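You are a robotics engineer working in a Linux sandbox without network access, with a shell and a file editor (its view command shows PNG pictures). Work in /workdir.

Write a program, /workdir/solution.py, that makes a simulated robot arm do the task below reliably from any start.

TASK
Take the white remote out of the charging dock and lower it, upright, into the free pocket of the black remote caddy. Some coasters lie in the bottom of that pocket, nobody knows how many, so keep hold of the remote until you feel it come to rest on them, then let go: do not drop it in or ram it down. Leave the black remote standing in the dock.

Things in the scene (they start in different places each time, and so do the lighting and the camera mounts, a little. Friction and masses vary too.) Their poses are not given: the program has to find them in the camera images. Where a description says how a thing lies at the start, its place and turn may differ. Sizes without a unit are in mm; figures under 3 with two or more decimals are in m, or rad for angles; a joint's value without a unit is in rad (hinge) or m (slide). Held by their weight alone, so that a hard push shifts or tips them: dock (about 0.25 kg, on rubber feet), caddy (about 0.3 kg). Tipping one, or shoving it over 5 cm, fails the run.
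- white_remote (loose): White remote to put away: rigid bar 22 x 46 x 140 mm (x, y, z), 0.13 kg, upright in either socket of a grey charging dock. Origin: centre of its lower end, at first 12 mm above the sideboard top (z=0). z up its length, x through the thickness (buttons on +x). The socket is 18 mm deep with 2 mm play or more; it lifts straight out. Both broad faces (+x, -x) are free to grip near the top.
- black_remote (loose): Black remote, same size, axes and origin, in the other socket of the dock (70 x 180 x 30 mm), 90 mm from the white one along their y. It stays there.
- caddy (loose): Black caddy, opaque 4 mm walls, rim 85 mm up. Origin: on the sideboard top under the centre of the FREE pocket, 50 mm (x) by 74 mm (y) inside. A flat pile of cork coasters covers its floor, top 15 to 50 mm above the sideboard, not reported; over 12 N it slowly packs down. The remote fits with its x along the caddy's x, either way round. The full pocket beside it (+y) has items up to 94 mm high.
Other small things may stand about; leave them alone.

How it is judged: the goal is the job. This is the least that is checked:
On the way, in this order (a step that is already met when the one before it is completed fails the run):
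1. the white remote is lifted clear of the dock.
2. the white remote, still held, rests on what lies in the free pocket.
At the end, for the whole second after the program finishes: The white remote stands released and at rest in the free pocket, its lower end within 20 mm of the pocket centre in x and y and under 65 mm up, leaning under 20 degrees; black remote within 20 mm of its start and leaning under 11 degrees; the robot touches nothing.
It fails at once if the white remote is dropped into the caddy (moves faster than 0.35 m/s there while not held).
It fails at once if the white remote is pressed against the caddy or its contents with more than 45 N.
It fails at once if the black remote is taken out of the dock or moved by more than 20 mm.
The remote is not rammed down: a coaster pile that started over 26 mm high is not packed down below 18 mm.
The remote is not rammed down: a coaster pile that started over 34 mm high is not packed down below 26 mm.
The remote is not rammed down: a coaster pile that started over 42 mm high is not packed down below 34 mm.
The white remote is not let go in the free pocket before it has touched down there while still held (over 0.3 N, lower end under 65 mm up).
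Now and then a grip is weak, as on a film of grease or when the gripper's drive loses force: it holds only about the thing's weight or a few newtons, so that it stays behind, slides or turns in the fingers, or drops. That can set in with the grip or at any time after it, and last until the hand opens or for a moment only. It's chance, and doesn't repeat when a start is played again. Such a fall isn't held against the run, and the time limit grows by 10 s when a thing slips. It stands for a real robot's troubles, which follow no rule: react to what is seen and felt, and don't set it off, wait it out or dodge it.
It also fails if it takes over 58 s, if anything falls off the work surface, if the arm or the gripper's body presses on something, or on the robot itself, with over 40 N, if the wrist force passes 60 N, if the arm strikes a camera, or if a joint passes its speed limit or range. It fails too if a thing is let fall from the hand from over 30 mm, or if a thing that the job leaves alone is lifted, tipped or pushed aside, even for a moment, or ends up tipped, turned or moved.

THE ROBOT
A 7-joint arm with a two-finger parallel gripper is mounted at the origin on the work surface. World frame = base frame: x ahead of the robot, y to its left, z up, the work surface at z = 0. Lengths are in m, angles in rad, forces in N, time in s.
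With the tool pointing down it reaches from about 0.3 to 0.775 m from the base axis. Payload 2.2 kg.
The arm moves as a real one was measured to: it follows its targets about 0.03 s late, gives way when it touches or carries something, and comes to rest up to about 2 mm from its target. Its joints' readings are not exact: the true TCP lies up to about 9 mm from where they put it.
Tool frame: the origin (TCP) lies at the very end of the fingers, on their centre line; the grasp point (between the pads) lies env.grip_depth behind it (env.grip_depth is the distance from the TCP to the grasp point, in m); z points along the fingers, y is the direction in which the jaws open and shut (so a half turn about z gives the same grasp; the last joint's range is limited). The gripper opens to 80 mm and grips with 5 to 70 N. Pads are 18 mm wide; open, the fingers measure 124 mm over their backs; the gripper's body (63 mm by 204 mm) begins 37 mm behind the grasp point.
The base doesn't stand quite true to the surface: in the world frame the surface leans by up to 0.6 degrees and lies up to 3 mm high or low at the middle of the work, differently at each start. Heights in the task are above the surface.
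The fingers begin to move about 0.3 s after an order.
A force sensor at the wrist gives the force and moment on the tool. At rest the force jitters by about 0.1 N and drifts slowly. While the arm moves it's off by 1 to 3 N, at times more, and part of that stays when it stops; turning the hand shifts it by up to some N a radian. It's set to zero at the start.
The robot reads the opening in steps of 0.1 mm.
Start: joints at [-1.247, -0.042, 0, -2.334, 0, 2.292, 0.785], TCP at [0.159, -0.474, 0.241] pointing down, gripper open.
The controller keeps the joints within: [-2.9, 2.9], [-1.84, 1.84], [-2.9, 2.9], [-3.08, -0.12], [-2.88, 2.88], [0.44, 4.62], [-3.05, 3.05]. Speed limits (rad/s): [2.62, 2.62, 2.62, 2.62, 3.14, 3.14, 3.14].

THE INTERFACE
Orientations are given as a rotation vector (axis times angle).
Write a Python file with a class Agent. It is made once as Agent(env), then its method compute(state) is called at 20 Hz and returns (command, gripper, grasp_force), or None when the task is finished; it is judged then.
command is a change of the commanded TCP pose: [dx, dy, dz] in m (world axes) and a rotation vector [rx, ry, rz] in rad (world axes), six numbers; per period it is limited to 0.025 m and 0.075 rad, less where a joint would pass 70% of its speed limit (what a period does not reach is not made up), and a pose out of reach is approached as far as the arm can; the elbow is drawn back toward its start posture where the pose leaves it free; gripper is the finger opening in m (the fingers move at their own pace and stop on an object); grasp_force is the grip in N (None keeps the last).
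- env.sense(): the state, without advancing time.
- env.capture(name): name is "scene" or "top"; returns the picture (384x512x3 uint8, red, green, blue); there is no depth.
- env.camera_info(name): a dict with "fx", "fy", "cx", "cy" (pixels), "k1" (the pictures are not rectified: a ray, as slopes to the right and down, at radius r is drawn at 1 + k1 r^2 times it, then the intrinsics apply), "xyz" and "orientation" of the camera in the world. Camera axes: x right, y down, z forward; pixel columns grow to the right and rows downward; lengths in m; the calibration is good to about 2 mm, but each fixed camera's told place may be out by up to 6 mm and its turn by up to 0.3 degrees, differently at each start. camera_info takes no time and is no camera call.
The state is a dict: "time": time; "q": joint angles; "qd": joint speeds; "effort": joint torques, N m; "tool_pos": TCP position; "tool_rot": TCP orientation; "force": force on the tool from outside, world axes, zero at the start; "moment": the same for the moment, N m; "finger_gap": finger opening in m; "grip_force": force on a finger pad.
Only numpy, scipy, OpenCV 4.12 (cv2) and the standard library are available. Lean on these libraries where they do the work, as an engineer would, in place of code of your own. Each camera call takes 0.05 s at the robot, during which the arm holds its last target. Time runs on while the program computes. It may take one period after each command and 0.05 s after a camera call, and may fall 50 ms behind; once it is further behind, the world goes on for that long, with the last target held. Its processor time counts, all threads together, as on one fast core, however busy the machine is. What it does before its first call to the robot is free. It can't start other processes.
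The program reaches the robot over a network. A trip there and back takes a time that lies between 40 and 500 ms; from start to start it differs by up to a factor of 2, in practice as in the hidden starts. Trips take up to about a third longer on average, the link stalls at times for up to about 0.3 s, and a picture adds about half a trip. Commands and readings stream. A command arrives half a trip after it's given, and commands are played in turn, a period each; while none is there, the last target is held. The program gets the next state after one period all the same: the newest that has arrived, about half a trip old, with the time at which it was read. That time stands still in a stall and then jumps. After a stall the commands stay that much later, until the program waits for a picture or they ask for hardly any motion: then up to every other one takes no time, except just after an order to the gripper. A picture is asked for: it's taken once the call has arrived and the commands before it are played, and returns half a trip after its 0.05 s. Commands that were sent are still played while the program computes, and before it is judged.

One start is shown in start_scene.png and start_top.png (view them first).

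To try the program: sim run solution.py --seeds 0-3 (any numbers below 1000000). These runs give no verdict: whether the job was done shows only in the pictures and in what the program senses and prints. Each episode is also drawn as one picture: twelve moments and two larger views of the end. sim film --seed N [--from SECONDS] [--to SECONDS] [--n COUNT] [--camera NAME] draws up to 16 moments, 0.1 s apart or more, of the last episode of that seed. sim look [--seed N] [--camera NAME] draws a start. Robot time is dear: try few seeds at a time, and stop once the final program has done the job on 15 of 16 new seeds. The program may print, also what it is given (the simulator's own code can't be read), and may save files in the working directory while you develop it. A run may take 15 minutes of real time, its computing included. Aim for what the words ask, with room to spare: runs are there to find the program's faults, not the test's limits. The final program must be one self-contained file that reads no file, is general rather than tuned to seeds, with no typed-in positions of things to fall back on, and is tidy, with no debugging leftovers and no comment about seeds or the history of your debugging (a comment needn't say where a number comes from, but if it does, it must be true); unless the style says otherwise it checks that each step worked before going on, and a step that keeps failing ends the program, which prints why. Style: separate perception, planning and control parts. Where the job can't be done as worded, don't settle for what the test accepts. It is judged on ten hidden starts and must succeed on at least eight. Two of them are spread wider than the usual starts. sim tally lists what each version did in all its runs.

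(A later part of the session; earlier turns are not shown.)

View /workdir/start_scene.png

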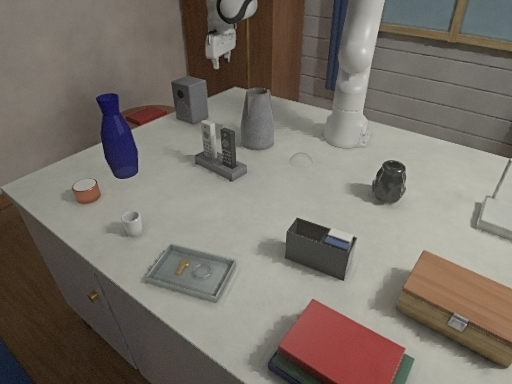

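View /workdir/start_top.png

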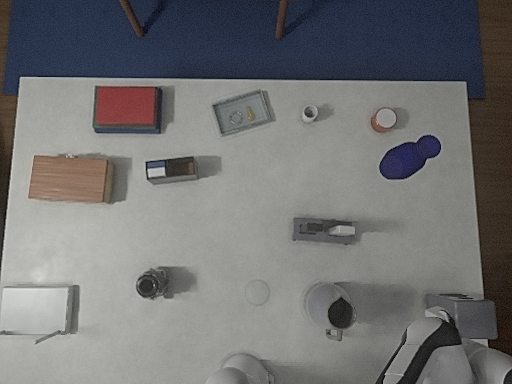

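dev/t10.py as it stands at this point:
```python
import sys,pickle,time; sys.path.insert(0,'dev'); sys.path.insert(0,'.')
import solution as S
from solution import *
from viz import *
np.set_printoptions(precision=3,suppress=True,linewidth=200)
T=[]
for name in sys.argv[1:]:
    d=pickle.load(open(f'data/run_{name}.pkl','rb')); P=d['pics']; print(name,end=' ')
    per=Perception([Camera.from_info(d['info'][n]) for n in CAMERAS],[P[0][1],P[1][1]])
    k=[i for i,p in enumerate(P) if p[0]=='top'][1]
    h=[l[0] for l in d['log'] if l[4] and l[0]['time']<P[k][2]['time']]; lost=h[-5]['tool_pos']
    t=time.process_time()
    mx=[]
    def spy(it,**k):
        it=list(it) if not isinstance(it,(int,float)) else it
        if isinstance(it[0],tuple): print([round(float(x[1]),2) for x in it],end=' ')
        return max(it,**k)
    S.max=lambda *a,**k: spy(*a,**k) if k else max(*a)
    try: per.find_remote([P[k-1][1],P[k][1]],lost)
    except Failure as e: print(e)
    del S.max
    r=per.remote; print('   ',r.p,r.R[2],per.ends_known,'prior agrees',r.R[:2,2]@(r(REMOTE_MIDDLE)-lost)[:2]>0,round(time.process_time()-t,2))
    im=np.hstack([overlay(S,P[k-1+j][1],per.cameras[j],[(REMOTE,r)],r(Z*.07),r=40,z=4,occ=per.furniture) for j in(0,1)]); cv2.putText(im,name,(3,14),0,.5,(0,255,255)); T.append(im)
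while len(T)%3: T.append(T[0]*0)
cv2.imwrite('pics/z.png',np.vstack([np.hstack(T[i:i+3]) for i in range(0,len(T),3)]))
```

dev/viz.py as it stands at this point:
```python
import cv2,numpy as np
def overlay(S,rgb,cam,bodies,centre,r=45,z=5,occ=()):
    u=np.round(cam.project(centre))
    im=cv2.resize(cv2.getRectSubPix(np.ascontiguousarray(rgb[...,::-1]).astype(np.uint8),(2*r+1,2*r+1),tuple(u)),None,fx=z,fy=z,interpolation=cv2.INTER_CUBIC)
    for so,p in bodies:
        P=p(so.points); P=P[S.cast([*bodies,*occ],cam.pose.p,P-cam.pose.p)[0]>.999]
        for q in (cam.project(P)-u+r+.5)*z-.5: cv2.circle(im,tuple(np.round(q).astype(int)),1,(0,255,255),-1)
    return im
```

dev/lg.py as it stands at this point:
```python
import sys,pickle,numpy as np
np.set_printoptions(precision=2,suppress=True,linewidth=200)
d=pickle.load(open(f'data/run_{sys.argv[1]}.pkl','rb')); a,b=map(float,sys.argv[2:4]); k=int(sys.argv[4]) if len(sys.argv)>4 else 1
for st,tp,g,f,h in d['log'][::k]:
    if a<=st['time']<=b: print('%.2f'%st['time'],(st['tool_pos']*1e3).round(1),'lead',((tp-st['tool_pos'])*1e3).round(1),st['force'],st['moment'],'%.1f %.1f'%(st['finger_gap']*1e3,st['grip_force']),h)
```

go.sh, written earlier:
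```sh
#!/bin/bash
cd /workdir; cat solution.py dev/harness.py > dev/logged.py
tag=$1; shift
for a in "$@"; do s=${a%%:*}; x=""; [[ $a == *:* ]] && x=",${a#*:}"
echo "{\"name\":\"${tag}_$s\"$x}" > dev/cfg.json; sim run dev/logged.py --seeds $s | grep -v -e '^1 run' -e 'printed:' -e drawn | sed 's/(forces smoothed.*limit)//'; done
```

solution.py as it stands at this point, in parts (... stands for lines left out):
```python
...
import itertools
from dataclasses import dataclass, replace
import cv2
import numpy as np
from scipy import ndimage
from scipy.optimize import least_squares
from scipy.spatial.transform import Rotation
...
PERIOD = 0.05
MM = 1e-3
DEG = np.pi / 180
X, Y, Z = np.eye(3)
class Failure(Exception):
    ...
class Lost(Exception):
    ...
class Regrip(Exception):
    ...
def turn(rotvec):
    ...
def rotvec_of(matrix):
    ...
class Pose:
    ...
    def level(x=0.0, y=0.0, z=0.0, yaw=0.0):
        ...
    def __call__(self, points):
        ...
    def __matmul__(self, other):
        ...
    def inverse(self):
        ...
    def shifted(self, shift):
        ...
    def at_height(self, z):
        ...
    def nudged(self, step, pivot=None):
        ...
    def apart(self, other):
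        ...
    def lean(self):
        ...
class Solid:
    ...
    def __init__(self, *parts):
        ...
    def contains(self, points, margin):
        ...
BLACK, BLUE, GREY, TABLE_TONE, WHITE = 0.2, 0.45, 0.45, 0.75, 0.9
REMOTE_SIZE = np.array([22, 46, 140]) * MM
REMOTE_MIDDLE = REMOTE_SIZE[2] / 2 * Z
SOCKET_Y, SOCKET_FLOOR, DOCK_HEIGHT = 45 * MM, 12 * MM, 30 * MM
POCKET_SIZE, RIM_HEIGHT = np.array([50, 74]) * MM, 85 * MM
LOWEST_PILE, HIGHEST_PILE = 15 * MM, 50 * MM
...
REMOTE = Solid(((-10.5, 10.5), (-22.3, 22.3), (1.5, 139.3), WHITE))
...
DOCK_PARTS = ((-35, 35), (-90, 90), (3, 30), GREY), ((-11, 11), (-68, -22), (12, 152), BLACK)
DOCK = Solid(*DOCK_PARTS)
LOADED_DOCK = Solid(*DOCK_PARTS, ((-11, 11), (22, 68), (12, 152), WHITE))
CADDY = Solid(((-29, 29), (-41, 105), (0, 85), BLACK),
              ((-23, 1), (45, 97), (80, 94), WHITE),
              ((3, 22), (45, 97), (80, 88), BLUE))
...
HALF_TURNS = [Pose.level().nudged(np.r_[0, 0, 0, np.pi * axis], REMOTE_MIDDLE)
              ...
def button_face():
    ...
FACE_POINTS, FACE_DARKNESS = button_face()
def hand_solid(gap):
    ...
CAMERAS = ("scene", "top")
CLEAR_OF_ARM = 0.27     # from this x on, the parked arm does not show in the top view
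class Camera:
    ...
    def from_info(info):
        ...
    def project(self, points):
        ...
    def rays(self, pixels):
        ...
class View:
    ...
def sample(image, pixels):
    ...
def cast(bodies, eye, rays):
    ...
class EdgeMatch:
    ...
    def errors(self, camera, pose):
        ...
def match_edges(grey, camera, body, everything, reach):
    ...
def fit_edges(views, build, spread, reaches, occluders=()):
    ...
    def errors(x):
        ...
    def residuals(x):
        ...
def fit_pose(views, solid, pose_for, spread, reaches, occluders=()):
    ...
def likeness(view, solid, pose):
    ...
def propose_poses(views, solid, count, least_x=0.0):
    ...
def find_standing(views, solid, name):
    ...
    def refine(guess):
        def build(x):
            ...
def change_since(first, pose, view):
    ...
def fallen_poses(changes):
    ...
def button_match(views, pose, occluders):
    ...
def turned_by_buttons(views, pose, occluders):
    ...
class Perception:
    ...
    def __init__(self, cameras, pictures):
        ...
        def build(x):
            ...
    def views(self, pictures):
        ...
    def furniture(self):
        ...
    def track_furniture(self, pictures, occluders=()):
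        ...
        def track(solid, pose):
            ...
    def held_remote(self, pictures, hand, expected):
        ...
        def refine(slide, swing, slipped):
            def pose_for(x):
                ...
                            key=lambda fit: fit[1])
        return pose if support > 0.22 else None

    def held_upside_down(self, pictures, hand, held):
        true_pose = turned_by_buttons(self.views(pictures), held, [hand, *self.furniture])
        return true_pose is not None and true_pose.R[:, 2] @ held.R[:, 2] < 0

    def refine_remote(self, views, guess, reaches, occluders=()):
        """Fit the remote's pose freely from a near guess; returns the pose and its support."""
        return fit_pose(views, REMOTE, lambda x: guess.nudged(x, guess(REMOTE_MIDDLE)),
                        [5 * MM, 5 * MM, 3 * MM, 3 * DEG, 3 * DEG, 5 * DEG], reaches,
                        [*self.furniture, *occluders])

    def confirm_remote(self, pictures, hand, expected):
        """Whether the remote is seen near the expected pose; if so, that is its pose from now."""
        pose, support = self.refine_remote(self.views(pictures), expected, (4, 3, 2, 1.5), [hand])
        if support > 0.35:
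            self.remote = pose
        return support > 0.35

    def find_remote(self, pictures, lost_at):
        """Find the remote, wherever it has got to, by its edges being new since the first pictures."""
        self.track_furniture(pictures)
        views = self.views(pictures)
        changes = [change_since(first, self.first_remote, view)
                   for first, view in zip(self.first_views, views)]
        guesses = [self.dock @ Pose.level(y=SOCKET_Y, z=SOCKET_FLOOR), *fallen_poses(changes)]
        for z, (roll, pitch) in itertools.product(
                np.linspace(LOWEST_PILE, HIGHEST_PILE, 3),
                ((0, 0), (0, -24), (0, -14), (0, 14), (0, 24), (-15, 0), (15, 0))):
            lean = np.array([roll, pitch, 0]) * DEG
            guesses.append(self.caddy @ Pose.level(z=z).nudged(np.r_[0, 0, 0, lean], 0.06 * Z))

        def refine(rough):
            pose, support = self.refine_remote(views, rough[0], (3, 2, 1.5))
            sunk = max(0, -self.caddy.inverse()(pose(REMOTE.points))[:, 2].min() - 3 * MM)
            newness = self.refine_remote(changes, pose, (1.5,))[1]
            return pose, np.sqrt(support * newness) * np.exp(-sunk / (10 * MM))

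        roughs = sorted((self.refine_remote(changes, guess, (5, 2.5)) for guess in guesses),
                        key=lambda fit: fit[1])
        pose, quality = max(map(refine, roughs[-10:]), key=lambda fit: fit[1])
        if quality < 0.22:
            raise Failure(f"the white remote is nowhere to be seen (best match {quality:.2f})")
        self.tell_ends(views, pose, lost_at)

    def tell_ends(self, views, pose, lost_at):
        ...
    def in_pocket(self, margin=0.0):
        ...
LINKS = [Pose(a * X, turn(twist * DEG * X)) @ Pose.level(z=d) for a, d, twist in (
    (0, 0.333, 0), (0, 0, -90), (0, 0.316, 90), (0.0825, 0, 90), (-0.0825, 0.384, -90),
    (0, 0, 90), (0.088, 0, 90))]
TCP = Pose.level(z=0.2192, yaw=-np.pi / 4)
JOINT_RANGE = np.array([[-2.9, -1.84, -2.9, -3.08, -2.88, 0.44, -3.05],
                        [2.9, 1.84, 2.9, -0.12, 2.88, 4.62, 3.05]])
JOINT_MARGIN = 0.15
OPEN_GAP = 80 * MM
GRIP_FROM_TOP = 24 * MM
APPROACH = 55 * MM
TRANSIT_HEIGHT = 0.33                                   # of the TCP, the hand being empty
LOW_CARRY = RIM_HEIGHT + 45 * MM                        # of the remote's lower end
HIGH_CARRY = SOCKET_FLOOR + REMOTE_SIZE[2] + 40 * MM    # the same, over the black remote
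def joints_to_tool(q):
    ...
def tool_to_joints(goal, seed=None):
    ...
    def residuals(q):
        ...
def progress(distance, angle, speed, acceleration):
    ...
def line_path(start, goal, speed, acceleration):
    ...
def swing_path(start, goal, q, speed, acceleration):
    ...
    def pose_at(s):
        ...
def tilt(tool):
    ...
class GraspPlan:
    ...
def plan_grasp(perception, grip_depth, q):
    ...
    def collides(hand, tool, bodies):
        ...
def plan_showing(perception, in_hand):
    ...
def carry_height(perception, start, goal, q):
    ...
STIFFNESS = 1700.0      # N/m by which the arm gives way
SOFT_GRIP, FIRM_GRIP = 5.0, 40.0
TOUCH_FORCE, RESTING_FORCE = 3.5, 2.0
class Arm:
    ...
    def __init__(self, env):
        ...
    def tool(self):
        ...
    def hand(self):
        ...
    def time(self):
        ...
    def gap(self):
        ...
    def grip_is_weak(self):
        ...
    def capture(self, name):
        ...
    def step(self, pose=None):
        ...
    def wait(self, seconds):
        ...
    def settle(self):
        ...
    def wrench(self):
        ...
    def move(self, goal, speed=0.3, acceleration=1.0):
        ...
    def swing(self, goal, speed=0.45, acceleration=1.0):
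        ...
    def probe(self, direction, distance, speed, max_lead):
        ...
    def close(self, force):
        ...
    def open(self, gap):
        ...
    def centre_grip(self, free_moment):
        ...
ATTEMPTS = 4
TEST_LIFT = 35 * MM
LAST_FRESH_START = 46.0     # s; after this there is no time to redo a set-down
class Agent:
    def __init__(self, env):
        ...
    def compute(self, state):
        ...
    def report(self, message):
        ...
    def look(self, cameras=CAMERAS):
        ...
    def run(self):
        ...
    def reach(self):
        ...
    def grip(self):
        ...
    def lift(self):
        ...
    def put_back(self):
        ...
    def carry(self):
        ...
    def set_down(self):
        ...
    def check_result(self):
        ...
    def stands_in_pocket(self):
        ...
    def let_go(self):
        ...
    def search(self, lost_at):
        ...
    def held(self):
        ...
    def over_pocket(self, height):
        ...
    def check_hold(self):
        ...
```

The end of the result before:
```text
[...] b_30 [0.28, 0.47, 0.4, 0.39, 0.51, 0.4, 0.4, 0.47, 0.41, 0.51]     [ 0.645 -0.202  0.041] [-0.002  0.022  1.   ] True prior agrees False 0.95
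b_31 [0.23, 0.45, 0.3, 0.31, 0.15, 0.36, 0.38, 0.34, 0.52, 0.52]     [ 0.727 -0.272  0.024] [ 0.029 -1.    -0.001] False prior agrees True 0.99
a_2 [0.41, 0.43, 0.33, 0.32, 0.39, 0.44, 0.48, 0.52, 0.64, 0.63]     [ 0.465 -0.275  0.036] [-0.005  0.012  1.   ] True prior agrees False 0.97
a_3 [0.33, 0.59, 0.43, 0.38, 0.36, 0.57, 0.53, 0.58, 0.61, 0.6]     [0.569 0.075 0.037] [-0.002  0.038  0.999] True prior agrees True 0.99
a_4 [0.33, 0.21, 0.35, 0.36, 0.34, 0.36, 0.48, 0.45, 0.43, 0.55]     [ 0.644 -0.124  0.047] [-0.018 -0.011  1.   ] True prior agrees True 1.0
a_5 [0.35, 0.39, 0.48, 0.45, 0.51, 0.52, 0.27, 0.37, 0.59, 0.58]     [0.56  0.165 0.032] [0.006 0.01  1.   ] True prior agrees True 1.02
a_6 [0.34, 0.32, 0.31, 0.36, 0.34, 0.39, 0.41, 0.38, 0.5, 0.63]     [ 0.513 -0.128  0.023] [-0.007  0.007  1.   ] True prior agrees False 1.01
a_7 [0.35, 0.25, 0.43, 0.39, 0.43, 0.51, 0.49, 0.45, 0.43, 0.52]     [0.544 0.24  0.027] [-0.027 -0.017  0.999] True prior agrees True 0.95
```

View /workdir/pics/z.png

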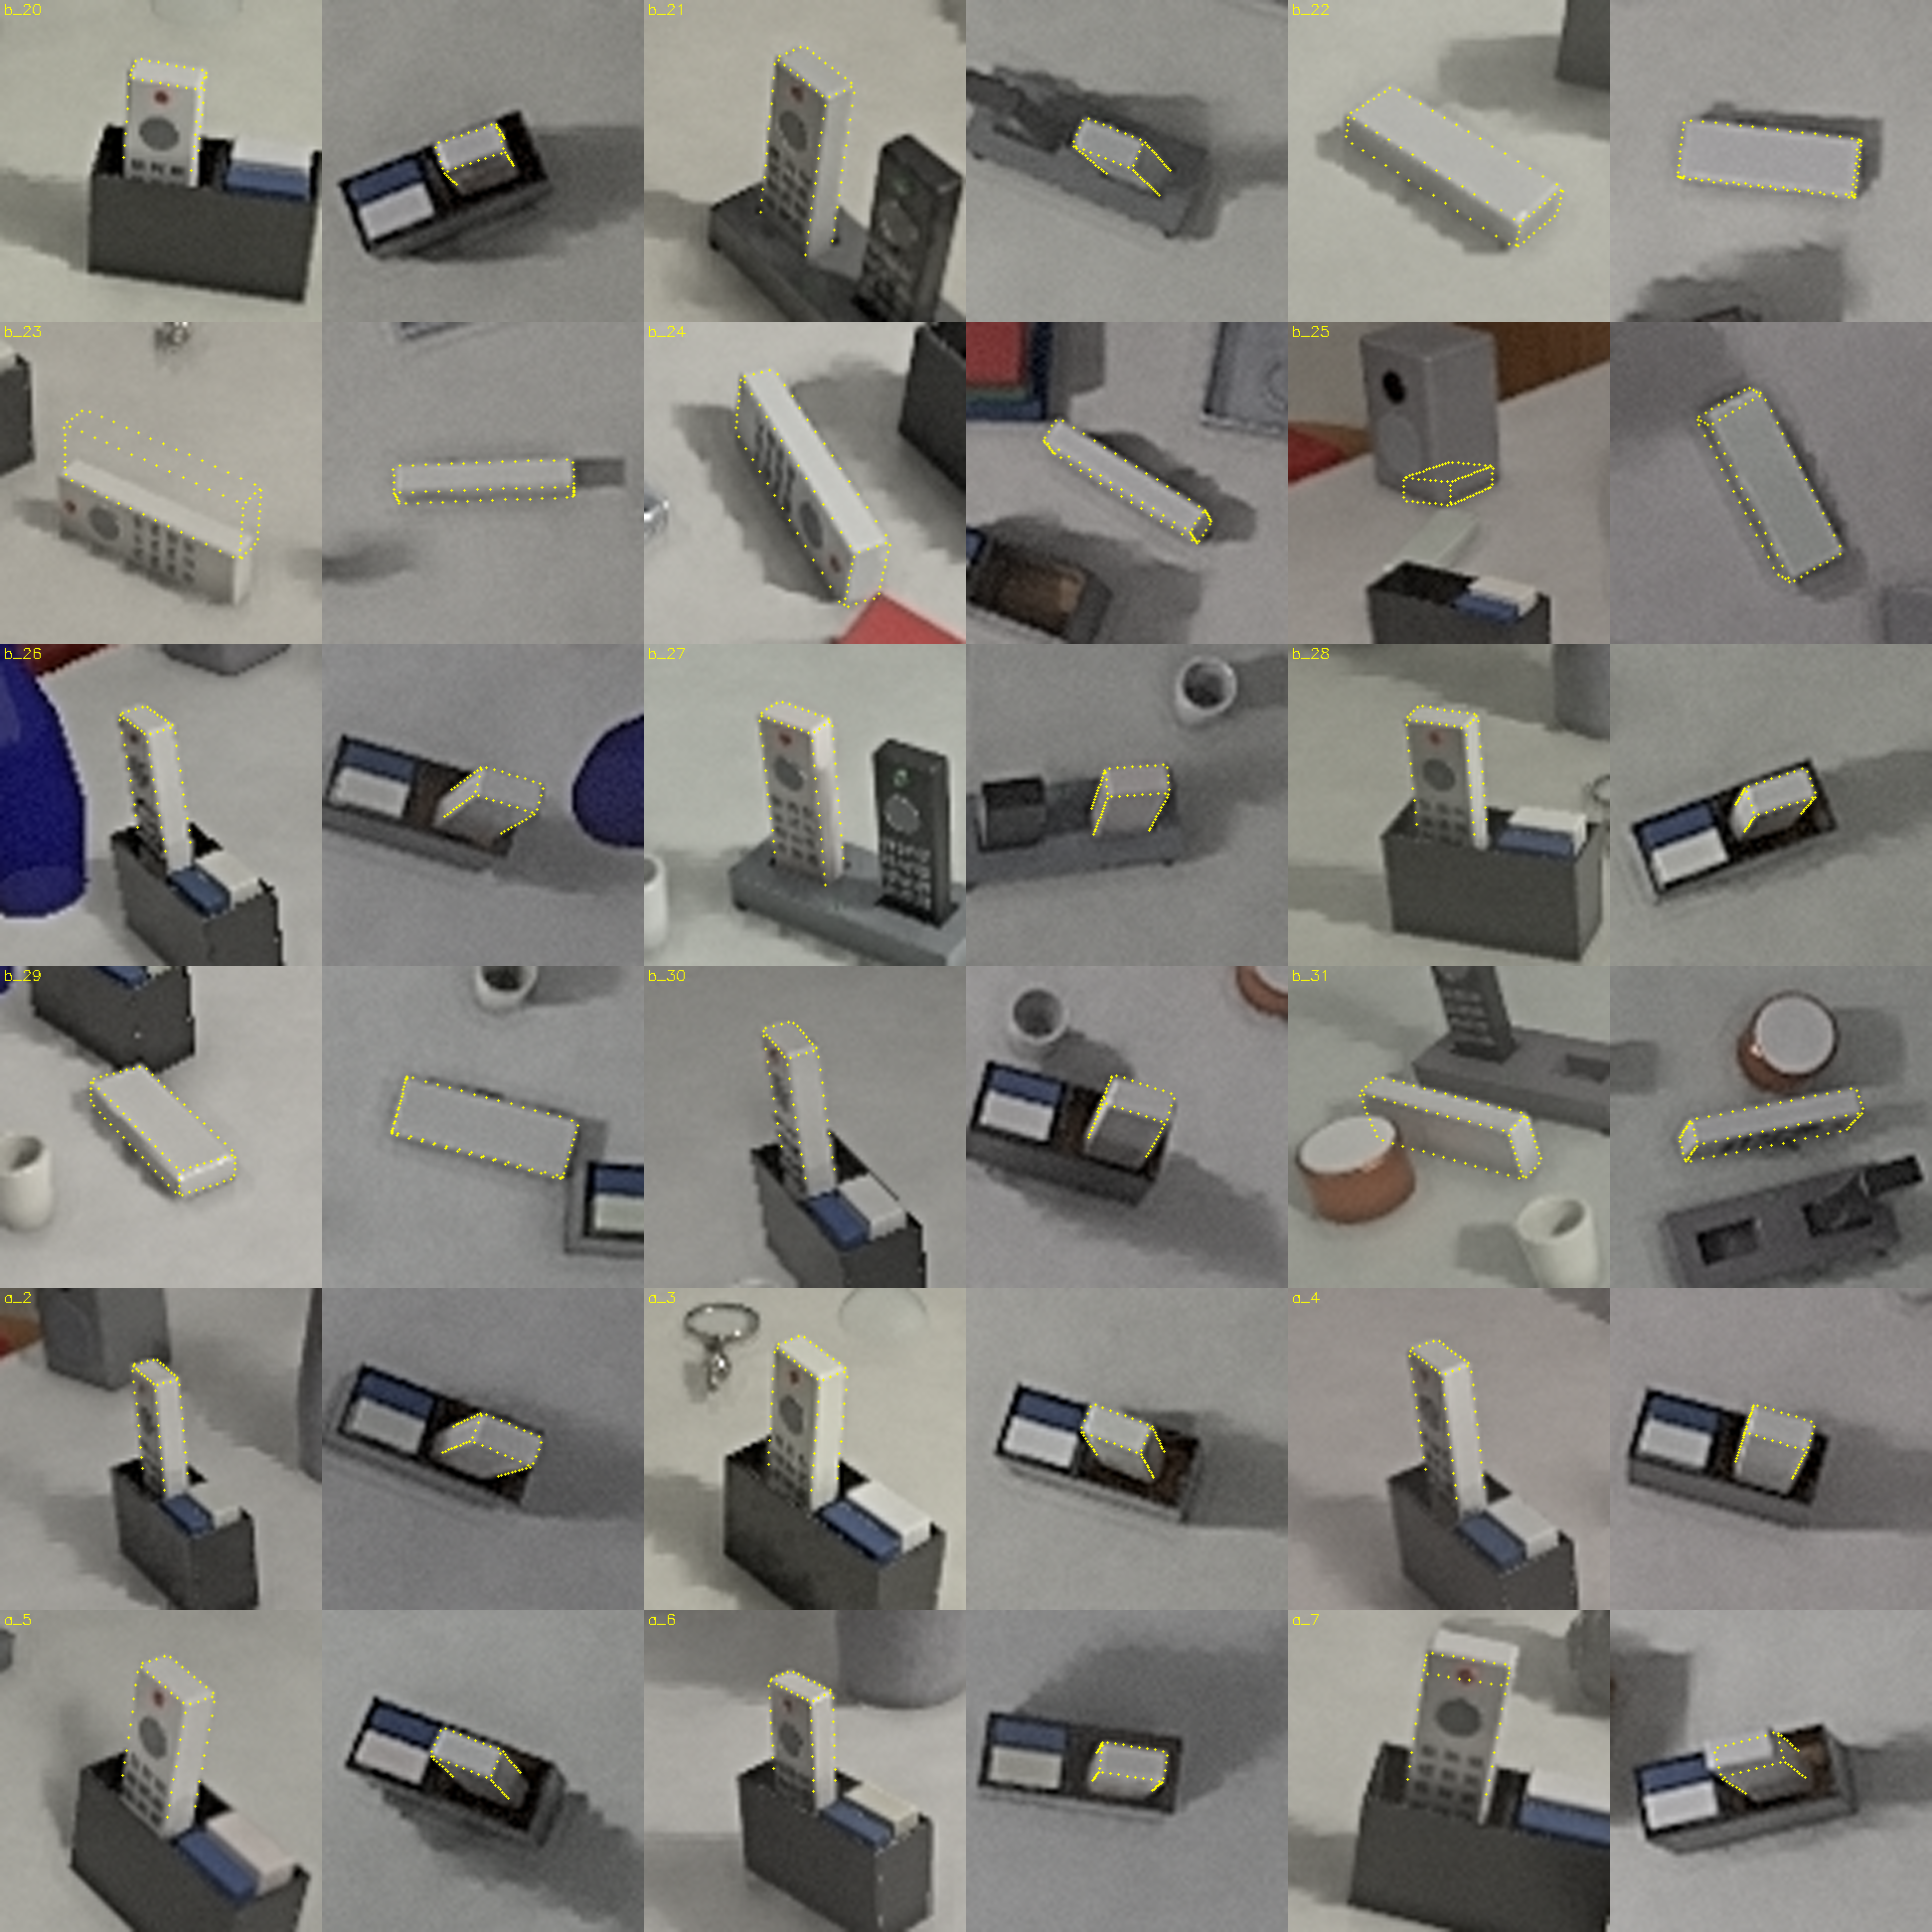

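```bash
cd /workdir; python3 - <<'E'
p='solution.py'; s=open(p).read()
a=s.index("        def refine(rough):"); b=s.index("        if quality < 0.22:")
s=s[:a]+'''        def rough(guess):
            pose, newness = self.refine_remote(changes, guess, (4, 2.5))
            return pose, newness * self.plausibility(pose)

        def refine(guess):
            pose, support = self.refine_remote(views, guess, (3, 2, 1.5))
            newness = self.refine_remote(changes, pose, (1.5,))[1]
            buttons = max(button_match(views, pose @ half, self.furniture) for half in HALF_TURNS)
            return pose, np.sqrt(support * newness) * (1 + buttons / 2) * self.plausibility(pose)

        roughs = sorted(map(rough, guesses), key=lambda fit: fit[1])
        pose, quality = max((refine(guess) for guess, _ in roughs[-12:]), key=lambda fit: fit[1])
'''+s[b:]
a=s.index("    def refine_remote"); b=s.index("    def confirm_remote")
s=s[:a]+'''    def rests_on_surface(self, pose):
        """Whether the remote would be level with one of its faces on the surface."""
        local = self.caddy.inverse() @ pose
        lowest = local(REMOTE.points)[:, 2].min()
        return abs(lowest) < 5 * MM and np.abs(local.R[2]).max() > np.cos(3 * DEG)

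    def plausibility(self, pose):
        """1 if the remote could rest in this pose; less if it would float or be sunk in."""
        points = pose(REMOTE.points)
        propped = any(solid.contains(place.inverse()(points), 4 * MM).any()
                      for solid, place in self.furniture)
        sunk = self.caddy.inverse()(points)[:, 2].min() < -6 * MM
        return 1.0 if self.rests_on_surface(pose) or (propped and not sunk) else 0.6

    def refine_remote(self, views, guess, reaches, occluders=()):
        """Fit the remote's pose from a near guess; returns the pose and its support."""
        freedom = 0.1 if self.rests_on_surface(guess) else 1
        spread = [5 * MM, 5 * MM, 3 * MM * freedom, 3 * DEG * freedom, 3 * DEG * freedom, 5 * DEG]
        return fit_pose(views, REMOTE, lambda x: guess.nudged(x, guess(REMOTE_MIDDLE)), spread,
                        reaches, [*self.furniture, *occluders])

'''+s[b:]
s=s.replace("np.linspace(LOWEST_PILE, HIGHEST_PILE, 3)","np.linspace(LOWEST_PILE, HIGHEST_PILE, 4)")
open(p,'w').write(s)
E
OMP_NUM_THREADS=1 python3 dev/t10.py b_{20..31} a_{2..7}
```

```text
b_20 [0.44, 0.47, 0.53, 0.5, 0.48, 0.49, 0.24, 0.49, 0.54, 0.53, 0.47, 0.8]     [0.547 0.093 0.014] [0.016 0.036 0.999] True prior agrees True 0.91
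b_21 [0.33, 0.32, 0.32, 0.37, 0.26, 0.33, 0.41, 0.33, 0.39, 0.57, 0.52, 0.63]     [0.589 0.19  0.014] [-0.001  0.011  1.   ] True prior agrees False 0.93
b_22 [0.22, 0.22, 0.21, 0.14, 0.19, 0.25, 0.28, 0.27, 0.27, 0.26, 0.3, 0.41]     [0.593 0.103 0.011] [-1.    -0.002  0.001] False prior agrees True 0.98
b_23 [0.19, 0.21, 0.19, 0.19, 0.3, 0.2, 0.23, 0.14, 0.23, 0.27, 0.13, 0.62]     [0.623 0.11  0.023] [-0.002  1.     0.   ] True prior agrees True 0.97
b_24 [0.15, 0.23, 0.18, 0.26, 0.25, 0.22, 0.17, 0.27, 0.12, 0.25, 0.28, 0.6]     [0.66  0.148 0.023] [ 0.002 -1.     0.001] True prior agrees True 0.93
b_25 [0.25, 0.28, 0.25, 0.23, 0.3, 0.25, 0.29, 0.25, 0.27, 0.27, 0.19, 0.43]     [ 0.391 -0.46   0.011] [-1.    -0.     0.003] False prior agrees True 0.94
b_26 [0.32, 0.31, 0.38, 0.41, 0.51, 0.53, 0.38, 0.47, 0.63, 0.47, 0.47, 0.48]     [ 0.6   -0.269  0.04 ] [-0.003 -0.     1.   ] True prior agrees True 0.95
b_27 [0.21, 0.22, 0.22, 0.2, 0.19, 0.18, 0.19, 0.25, 0.24, 0.32, 0.31, 0.61]     [ 0.661 -0.108  0.011] [-0.018 -0.008  1.   ] True prior agrees True 1.05
b_28 [0.51, 0.63, 0.42, 0.46, 0.4, 0.46, 0.86, 0.42, 0.62, 0.63, 0.87, 0.86]     [ 0.561 -0.136  0.033] [-0.009  0.008  1.   ] True prior agrees True 1.03
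b_29 [0.35, 0.27, 0.28, 0.27, 0.32, 0.37, 0.29, 0.3, 0.32, 0.34, 0.34, 0.47]     [ 0.668 -0.097  0.011] [-1.     0.002 -0.002] False prior agrees True 1.07
b_30 [0.32, 0.37, 0.44, 0.37, 0.39, 0.47, 0.49, 0.47, 0.5, 0.4, 0.55, 0.54]     [ 0.645 -0.202  0.041] [-0.002  0.022  1.   ] True prior agrees False 1.0
b_31 [0.2, 0.28, 0.25, 0.27, 0.25, 0.28, 0.23, 0.18, 0.21, 0.24, 0.39, 0.58]     [ 0.727 -0.272  0.023] [ 0.003 -1.    -0.   ] False prior agrees True 0.92
a_2 [0.36, 0.39, 0.36, 0.45, 0.4, 0.45, 0.45, 0.47, 0.55, 0.57, 0.79, 0.79]     [ 0.465 -0.275  0.036] [-0.005  0.012  1.   ] True prior agrees False 0.87
a_3 [0.4, 0.37, 0.41, 0.38, 0.38, 0.56, 0.57, 0.57, 0.57, 0.56, 0.59, 0.8]     [0.568 0.075 0.037] [0.005 0.044 0.999] True prior agrees True 0.88
a_4 [0.38, 0.23, 0.38, 0.4, 0.39, 0.36, 0.37, 0.42, 0.63, 0.48, 0.53, 0.67]     [ 0.644 -0.124  0.047] [-0.016 -0.01   1.   ] True prior agrees True 0.89
a_5 [0.38, 0.48, 0.43, 0.36, 0.35, 0.38, 0.57, 0.54, 0.79, 0.52, 0.79, 0.79]     [0.56  0.165 0.032] [0.008 0.012 1.   ] True prior agrees True 0.96
a_6 [0.35, 0.42, 0.38, 0.4, 0.37, 0.45, 0.38, 0.49, 0.46, 0.53, 0.82, 0.82]     [ 0.513 -0.128  0.023] [-0.006  0.01   1.   ] True prior agrees False 0.97
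a_7 [0.48, 0.41, 0.44, 0.33, 0.43, 0.57, 0.54, 0.68, 0.68, 0.53, 0.52, 0.51]     [0.544 0.237 0.043] [-0.014  0.021  1.   ] True prior agrees True 1.06
```

```bash
cd /workdir; dev/go.sh c 9 10 11 '21:"drop":1.8' '28:"drop":6.5' '22:"drop":2.6' '23:"drop":3.2' '29:"drop":3.5'
```

```text
seed 9: ran (39.67 s, 1.64 s of it while the program computed)
  peaks : {'wrist_N': 4.21, 'joint_speed': 0.27}
     11.1 s  the fingers hold the remote with only 4 N; gripping it again
     17.1 s  the fingers hold the remote with only 2 N; gripping it again
     22.2 s  remote gripped
             held [-2.   0.1  1.7] [ 0.1  0.1 -0. ]
             held [  0.   -0.8 -19.6] [-0.5  0.   0. ]
             held [-5.  -0.1  6.7] [ 0.   0.2 -0. ]
     36.0 s  remote rests on the coasters, 31 mm up
     38.3 s  done: the remote stands (-1, -3) mm from the pocket's centre and leans 0 degrees
seed 10: ran (30.51 s, 1.49 s of it while the program computed)
  peaks : {'wrist_N': 4.33, 'joint_speed': 0.36}
     12.2 s  remote gripped
             held [-0.6 -0.   0.3] [ 0.1  0.1 -0. ]
             held [-3.   3.6  2.1] [ 0.1  0.1 -0. ]
             held [-0.8  0.5  0.4] [ 0.1  0.1 -0. ]
     26.6 s  remote rests on the coasters, 42 mm up
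     29.1 s  done: the remote stands (-1, 0) mm from the pocket's centre and leans 1 degrees
seed 11: ran (31.87 s, 1.52 s of it while the program computed)
  peaks : {'wrist_N': 10.46, 'joint_speed': 0.39}
     12.2 s  remote gripped
             held [-0.8 -0.3  0.4] [ 0.   0.1 -0. ]
             held [-5.   1.5  2.9] [ 0.   0.1 -0. ]
             held [-1.3  0.6  0.1] [ 0.1  0.1 -0.1]
     28.2 s  remote rests on the coasters, 32 mm up
     30.6 s  done: the remote stands (-2, 1) mm from the pocket's centre and leans 0 degrees
seed 21: ran (48.92 s, 3.06 s of it while the program computed)
  peaks : {'wrist_N': 3.94, 'joint_speed': 0.26}
     11.7 s  remote gripped
             held [-0.1  1.1  0.5] [-0.  -0.1 -0. ]
     14.0 s  the remote slipped out of the fingers; looking for it
     20.1 s  remote found at [0.592 0.191 0.014], leaning 1 degrees
     30.5 s  remote gripped
             held [-3.1 -0.1 -2.4] [-0.   0.1 -0. ]
             held [ 3.1 -2.  -1.4] [-0.1 -0.2 -0.1]
             held [-0.2  0.5  0.4] [-0.   0.  -0.1]
     45.2 s  remote rests on the coasters, 25 mm up
     47.6 s  done: the remote stands (-0, 1) mm from the pocket's centre and leans 0 degrees
seed 28: ran (47.72 s, 3.01 s of it while the program computed)
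  peaks : {'wrist_N': 3.68, 'joint_speed': 0.41}
     11.5 s  remote gripped
             held [ 2.2 -0.5  1.2] [ 0.1  0.  -0. ]
             held [ 1.8 -2.9  0.7] [-0.1 -0.1 -0. ]
             held [ 0.4 -0.4 -0.2] [-0.1 -0.  -0. ]
     18.5 s  the remote slipped out of the fingers; looking for it
     24.9 s  remote found at [ 0.563 -0.138  0.033], leaning 1 degrees
     34.5 s  remote gripped
             held [ 1.5 -1.9  0.6] [-0.1 -0.  -0. ]
             held [ 0.3 -0.3 -0.1] [-0. -0. -0.]
     44.0 s  remote rests on the coasters, 33 mm up
     46.4 s  done: the remote stands (-1, -1) mm from the pocket's centre and leans 0 degrees
seed 22: ran (22.06 s, 2.4 s of it while the program computed)
  peaks : {'wrist_N': 5.6, 'joint_speed': 0.28}
     11.4 s  remote gripped
             held [-2.8  1.6  1.6] [-0.1 -0.  -0. ]
     14.2 s  the remote slipped out of the fingers; looking for it
     19.5 s  remote found at [ 0.664 -0.073  0.04 ], leaning 102 degrees
     19.5 s  giving up: the remote is where the hand cannot take hold of it
seed 23: ran (34.88 s, 1.6 s of it while the program computed)
  peaks : {'wrist_N': 3.16, 'joint_speed': 0.26}
     12.5 s  the fingers hold the remote with only 12 N; gripping it again
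     17.5 s  remote gripped
             held [-0.8 -0.2  0.6] [0.1 0.  0. ]
             held [-2.3  0.   1.6] [ 0.   0.1 -0.1]
             held [-0.6  0.6 -0.7] [ 0.1  0.1 -0.1]
     31.2 s  remote rests on the coasters, 41 mm up
     33.6 s  done: the remote stands (-1, 0) mm from the pocket's centre and leans 1 degrees
seed 29: ran (22.96 s, 2.43 s of it while the program computed)
  peaks : {'wrist_N': 6.22, 'joint_speed': 0.31}
     11.2 s  remote gripped
             held [-0.1 -0.3 -0.1] [ 0.2  0.1 -0. ]
     15.2 s  the remote slipped out of the fingers; looking for it
     20.4 s  remote found at [ 0.598 -0.119  0.011], leaning 90 degrees
     20.4 s  giving up: the remote is where the hand cannot take hold of it
```

```bash
cd /workdir; cat > dev/t9.py <<'E'
import sys,pickle,time; sys.path.insert(0,'dev'); sys.path.insert(0,'.')
import solution as S
from solution import *
from viz import *
rows=[]
for name in sys.argv[1:]:
    d=pickle.load(open(f'data/run_{name}.pkl','rb')); P=d['pics']
    per=Perception([Camera.from_info(d['info'][n]) for n in CAMERAS],[P[0][1],P[1][1]])
    T=lambda st:Pose(st['tool_pos'],turn(st['tool_rot']))
    st=[l[0] for l in d['log'] if l[4] and l[0]['time']<P[2][2]['time']-1.2]; G=T(st[-1]).inverse()@per.remote
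    row=[]
    for n,im,st in P[2:6]:
        H=(hand_solid(st['finger_gap']),T(st))
        p=per.held_remote([im],H,T(st)@G) or T(st)@G; G=T(st).inverse()@p
        row.append(overlay(S,im,per.cameras[0],[(REMOTE,p)],p(Z*.06),r=40,z=6,occ=[H]))
    rows.append(np.hstack(row))
cv2.imwrite('pics/z2.png',np.vstack(rows))
E
python3 dev/t9.py c_9; python3 dev/t10.py c_22 c_29; python3 dev/lg.py c_9 22 36.5 4
```

View /workdir/pics/z2.png

View /workdir/pics/z.png

```text
c_22 [0.27, 0.33, 0.32, 0.33, 0.31, 0.38, 0.39, 0.33, 0.33, 0.36, 0.48, 0.5]     [ 0.664 -0.073  0.04 ] [-0.977 -0.005 -0.212] False prior agrees True 1.34
c_29 [0.32, 0.3, 0.39, 0.41, 0.38, 0.57, 0.45, 0.49, 0.46, 0.53, 0.69, 0.77]     [ 0.598 -0.119  0.011] [1.    0.001 0.001] True prior agrees True 1.46
22.18 [645.2 -47.9 116.4] lead [-0.4  0.8  0.8] [-0.22 -0.5  -0.42] [ 0.01 -0.05 -0.  ] 21.7 40.0 True
22.37 [645.2 -47.9 116.5] lead [-0.5  0.8  9.8] [-0.18 -0.39 -1.53] [ 0.01 -0.01  0.  ] 21.7 40.0 True
22.57 [645.7 -48.  125.6] lead [-1.   0.8 16.3] [-0.05 -0.36 -1.83] [ 0.   -0.03  0.01] 21.7 40.0 True
22.77 [645.2 -48.  143.2] lead [-0.4  0.8  7.7] [-0.27 -0.51 -0.63] [ 0.01 -0.02  0.  ] 21.7 40.0 True
22.98 [645.  -48.  150.7] lead [-0.3  0.8  0.9] [-0.32 -0.19 -1.45] [ 0.   -0.02 -0.  ] 21.7 40.0 True
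23.51 [645.  -48.  151.1] lead [-0.3  0.8 10.5] [-0.3  -0.31 -1.86] [ 0.   -0.03  0.  ] 21.7 40.0 True
23.70 [645.7 -48.1 164.5] lead [-0.9  0.9 23.4] [-0.06 -0.24 -2.4 ] [-0.   -0.04  0.01] 21.7 40.0 True
23.91 [645.5 -48.1 196. ] lead [-0.8  1.  22.3] [-0.05  0.22 -2.22] [ 0.01 -0.04 -0.01] 21.7 40.0 True
24.11 [644.9 -48.1 225.3] lead [-0.2  0.9  7.1] [-0.86 -0.43 -0.68] [ 0.   -0.01  0.  ] 21.7 40.0 True
24.31 [645.2 -48.  232.5] lead [-2.6  8.9  0.9] [-0.03 -0.72 -0.62] [-0.03 -0.04  0.  ] 21.7 40.0 True
24.50 [642.8 -37.1 231.9] lead [-9.1 27.   1.5] [ 0.71 -2.13 -2.11] [-0.16 -0.07 -0.01] 21.7 40.0 True
24.71 [631.4   1.4 233. ] lead [-16.5  36.5   0.4] [ 0.31 -0.37 -1.19] [-0.1  -0.08 -0.01] 21.7 40.0 True
24.91 [609.8  53.5 232.7] lead [-28.   46.1   0.7] [-0.77  1.59 -2.12] [0.22 0.06 0.  ] 21.7 40.0 True
25.10 [580.2 105.7 232.7] lead [-35.9  45.9   0.7] [ 0.4  -0.61 -0.68] [-0.13 -0.12 -0.  ] 21.7 40.0 True
25.30 [539.6 160.4 233.7] lead [-23.9  22.5  -0.2] [-1.03  1.15 -0.95] [ 0.15  0.05 -0.01] 21.7 40.0 True
25.50 [513.8 185.  232.8] lead [-14.1  13.2   0.6] [-0.47 -0.01 -0.53] [ 0.02 -0.    0.  ] 21.7 40.0 True
25.71 [499.1 198.8 233.2] lead [-2.   1.9  0.2] [ 0.15 -0.29 -1.12] [ 0.05  0.02 -0.  ] 21.7 40.0 True
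25.91 [497.3 199.7 232.9] lead [-0.3  0.9  0.6] [-0.11 -0.11 -1.3 ] [ 0.01 -0.03  0.  ] 21.7 40.0 True
26.07 [497.5 199.3 232.8] lead [-0.5  1.3  0.6] [-0.16 -0.38 -1.31] [ 0.   -0.03  0.  ] 21.7 40.0 True
26.31 [497.4 199.6 232.8] lead [-0.4  1.1  0.6] [-0.04 -0.21 -1.24] [ 0.01 -0.03 -0.  ] 21.7 40.0 True
26.51 [497.4 199.5 232.7] lead [-0.4  1.1  0.7] [-0.09 -0.11 -1.12] [ 0.01 -0.03  0.  ] 21.7 40.0 True
26.70 [497.4 199.6 232.7] lead [-0.4  1.1  0.7] [-0.12 -0.26 -1.31] [ 0.01 -0.03  0.01] 21.7 40.0 True
26.91 [497.4 199.6 232.7] lead [-0.4  1.   0.7] [-0.16 -0.15 -1.18] [ 0.01 -0.02  0.  ] 21.7 40.0 True
27.11 [497.4 199.6 232.7] lead [-0.4  1.   0.8] [-0.02 -0.14 -1.23] [ 0.01 -0.02 -0.  ] 21.7 40.0 True
27.31 [497.4 199.6 232.6] lead [-0.4  1.   0.8] [-0.44 -0.06 -1.07] [ 0.01 -0.02  0.01] 21.7 40.0 True
27.96 [497.4 199.7 232.6] lead [-0.5  0.4 -3.5] [-0.33 -0.06 -1.21] [ 0.01 -0.02  0.  ] 21.7 40.0 True
28.17 [496.4 198.5 227.7] lead [ 0.3  0.6 -5.7] [-0.33 -0.03 -0.26] [ 0.   -0.   -0.01] 21.7 40.0 True
28.37 [496.9 197.6 220.2] lead [-0.2  1.5  1.8] [ 0.36 -0.21 -1.22] [ 0.   -0.06 -0.  ] 21.7 40.0 True
28.57 [496.9 198.2 221.2] lead [-0.3  0.9  0.8] [-0.06 -0.05 -1.47] [ 0.   -0.01  0.  ] 21.7 40.0 True
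28.76 [497.  198.  221.2] lead [-0.3  1.1  0.8] [-0.22 -0.06 -1.35] [-0.01 -0.02 -0.  ] 21.7 40.0 True
29.28 [497.  198.  221.1] lead [ 2.4  1.9 -5.5] [-0.13 -0.1  -1.05] [-0.   -0.03 -0.  ] 21.7 40.0 True
29.48 [499.1 198.8 213.3] lead [ 2.   1.7 -2. ] [-0.07 -0.7  -1.31] [-0.   -0.02  0.  ] 21.7 40.0 True
29.68 [501.2 199.4 209.6] lead [-0.1  1.1  1.7] [-0.4  -0.41 -0.94] [-0.01 -0.03 -0.  ] 21.7 40.0 True
29.88 [501.6 199.7 210.5] lead [-0.5  0.9 -2.2] [-0.38 -0.19 -1.36] [-0.02  0.   -0.  ] 21.7 40.0 True
30.08 [500.7 199.3 207.8] lead [ 0.4  1.3 -3.5] [-0.08  0.   -1.  ] [-0.02  0.01  0.01] 21.7 40.0 True
30.28 [501.1 199.4 203.1] lead [ 0.   1.1 -3.4] [ 0.34 -0.04 -1.13] [-0.   -0.03  0.  ] 21.7 40.0 True
30.48 [500.9 199.4 198.9] lead [ 0.2  1.2 -3.6] [-0.13 -0.33 -0.96] [-0.01 -0.02 -0.  ] 21.7 40.0 True
30.68 [501.  199.4 194.4] lead [ 0.1  1.2 -3.5] [-0.03 -0.21 -1.15] [-0.01 -0.02  0.  ] 21.7 40.0 True
30.88 [501.  199.4 189.9] lead [ 0.1  1.2 -3.4] [-0.15 -0.25 -0.82] [-0.01 -0.02 -0.  ] 21.7 40.0 True
31.08 [501.  199.4 185.6] lead [ 0.1  1.2 -3.4] [-0.18 -0.34 -0.68] [-0.01 -0.03  0.  ] 21.7 40.0 True
31.28 [501.  199.4 181.2] lead [ 0.1  1.2 -3.4] [-0.25  0.11 -1.09] [-0.01 -0.02  0.  ] 21.7 40.0 True
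31.48 [501.  199.4 176.9] lead [ 0.1  1.2 -0.6] [-0.47 -0.12 -0.77] [-0.   -0.01  0.01] 21.7 40.0 True
31.68 [501.1 199.4 175.9] lead [-0.   1.1  0.4] [-0.19 -0.23 -0.87] [ 0.01 -0.03 -0.  ] 21.7 40.0 True
31.88 [501.1 199.4 175.9] lead [-0.   1.1  0.4] [-0.17 -0.26 -1.13] [ 0.   -0.03  0.  ] 21.7 40.0 True
32.08 [501.1 199.4 175.9] lead [-0.   1.1 -0.2] [-0.28 -0.24 -1.27] [-0.01 -0.02  0.  ] 21.7 40.0 True
32.27 [501.1 199.4 175.8] lead [ 0.   1.1 -2.3] [-0.22 -0.24 -1.03] [-0.01 -0.02  0.01] 21.7 40.0 True
32.48 [501.  199.4 173.2] lead [ 0.1  1.1 -1.8] [-0.13 -0.25 -1.12] [-0.   -0.03  0.  ] 21.7 40.0 True
32.67 [501.  199.4 171.5] lead [ 0.1  1.1 -2.2] [-0.27 -0.19 -1.16] [-0.01 -0.02  0.  ] 21.7 40.0 True
32.88 [501.  199.4 169.3] lead [ 0.1  1.1 -2. ] [ 0.29 -0.25 -1.25] [-0.01 -0.02 -0.01] 21.7 40.0 True
33.08 [501.  199.4 167.3] lead [ 0.1  1.1 -2.1] [ 0.08 -0.45 -1.08] [-0.   -0.02 -0.01] 21.7 40.0 True
33.28 [501.  199.4 165.1] lead [ 0.1  1.1 -2. ] [-0.05 -0.41 -1.32] [-0.01 -0.01 -0.01] 21.7 40.0 True
33.48 [501.  199.4 163.1] lead [ 0.1  1.1 -2. ] [-0.37 -0.51 -1.29] [-0.01 -0.02  0.  ] 21.7 40.0 True
33.68 [501.  199.4 161. ] lead [ 0.1  1.1 -2. ] [ 0.07 -0.07 -0.99] [ 0.   -0.02  0.  ] 21.7 40.0 True
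33.88 [501.  199.4 159. ] lead [ 0.1  1.1 -2. ] [-0.14 -0.37 -1.03] [-0.   -0.02  0.01] 21.7 40.0 True
34.08 [501.  199.4 156.9] lead [ 0.1  1.1 -2. ] [-0.26 -0.38 -0.9 ] [ 0.   -0.02 -0.  ] 21.7 40.0 True
34.27 [501.  199.4 154.9] lead [ 0.1  1.1 -2.1] [ 0.1  -0.14 -1.11] [-0.02 -0.02 -0.  ] 21.7 40.0 True
34.48 [501.  199.4 152.8] lead [ 0.1  1.1 -2. ] [-0.25 -0.18 -1.41] [-0.01 -0.02  0.  ] 21.7 40.0 True
34.68 [501.  199.4 150.8] lead [ 0.1  1.1 -2. ] [-0.    0.1  -0.92] [-0.   -0.01  0.01] 21.7 40.0 True
34.88 [501.  199.5 148.7] lead [ 0.   1.1 -2. ] [ 0.23 -0.13 -1.42] [-0.01 -0.02  0.  ] 21.7 40.0 True
35.08 [501.2 199.4 147.7] lead [-0.1  1.1 -1.5] [-0.03 -0.55  1.25] [-0.04  0.11  0.  ] 21.7 40.0 True
35.28 [501.2 199.5 147.7] lead [-0.1  1.1 -1.8] [-0.13 -0.59  1.22] [-0.04  0.1   0.  ] 21.7 40.0 True
35.48 [501.3 199.4 147.7] lead [-0.2  1.1 -2.9] [-0.54 -0.68  2.58] [-0.08  0.18  0.01] 21.7 40.0 True
35.68 [501.4 199.4 147.6] lead [-0.3  1.1 -2.8] [-0.69 -0.85  3.8 ] [-0.09  0.27  0.02] 21.7 40.0 True
35.88 [501.4 199.4 147.6] lead [-0.3  1.1 -1. ] [-0.72 -0.9   3.74] [-0.09  0.25  0.02] 21.7 40.0 True
36.08 [501.4 199.5 147.6] lead [-0.3  1.1 -1.1] [-0.44 -0.57  2.7 ] [-0.06  0.19  0.01] 21.7 40.0 False
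36.27 [501.4 199.5 147.6] lead [-0.3  1.1 -1.1] [-0.49 -0.58  2.67] [-0.04  0.15  0.01] 21.7 40.0 False
36.45 [501.3 199.5 147.4] lead [-0.2  1.  -0.9] [-0.36 -0.48 -0.24] [-0.   -0.01 -0.  ] 26.5 0.0 False
```

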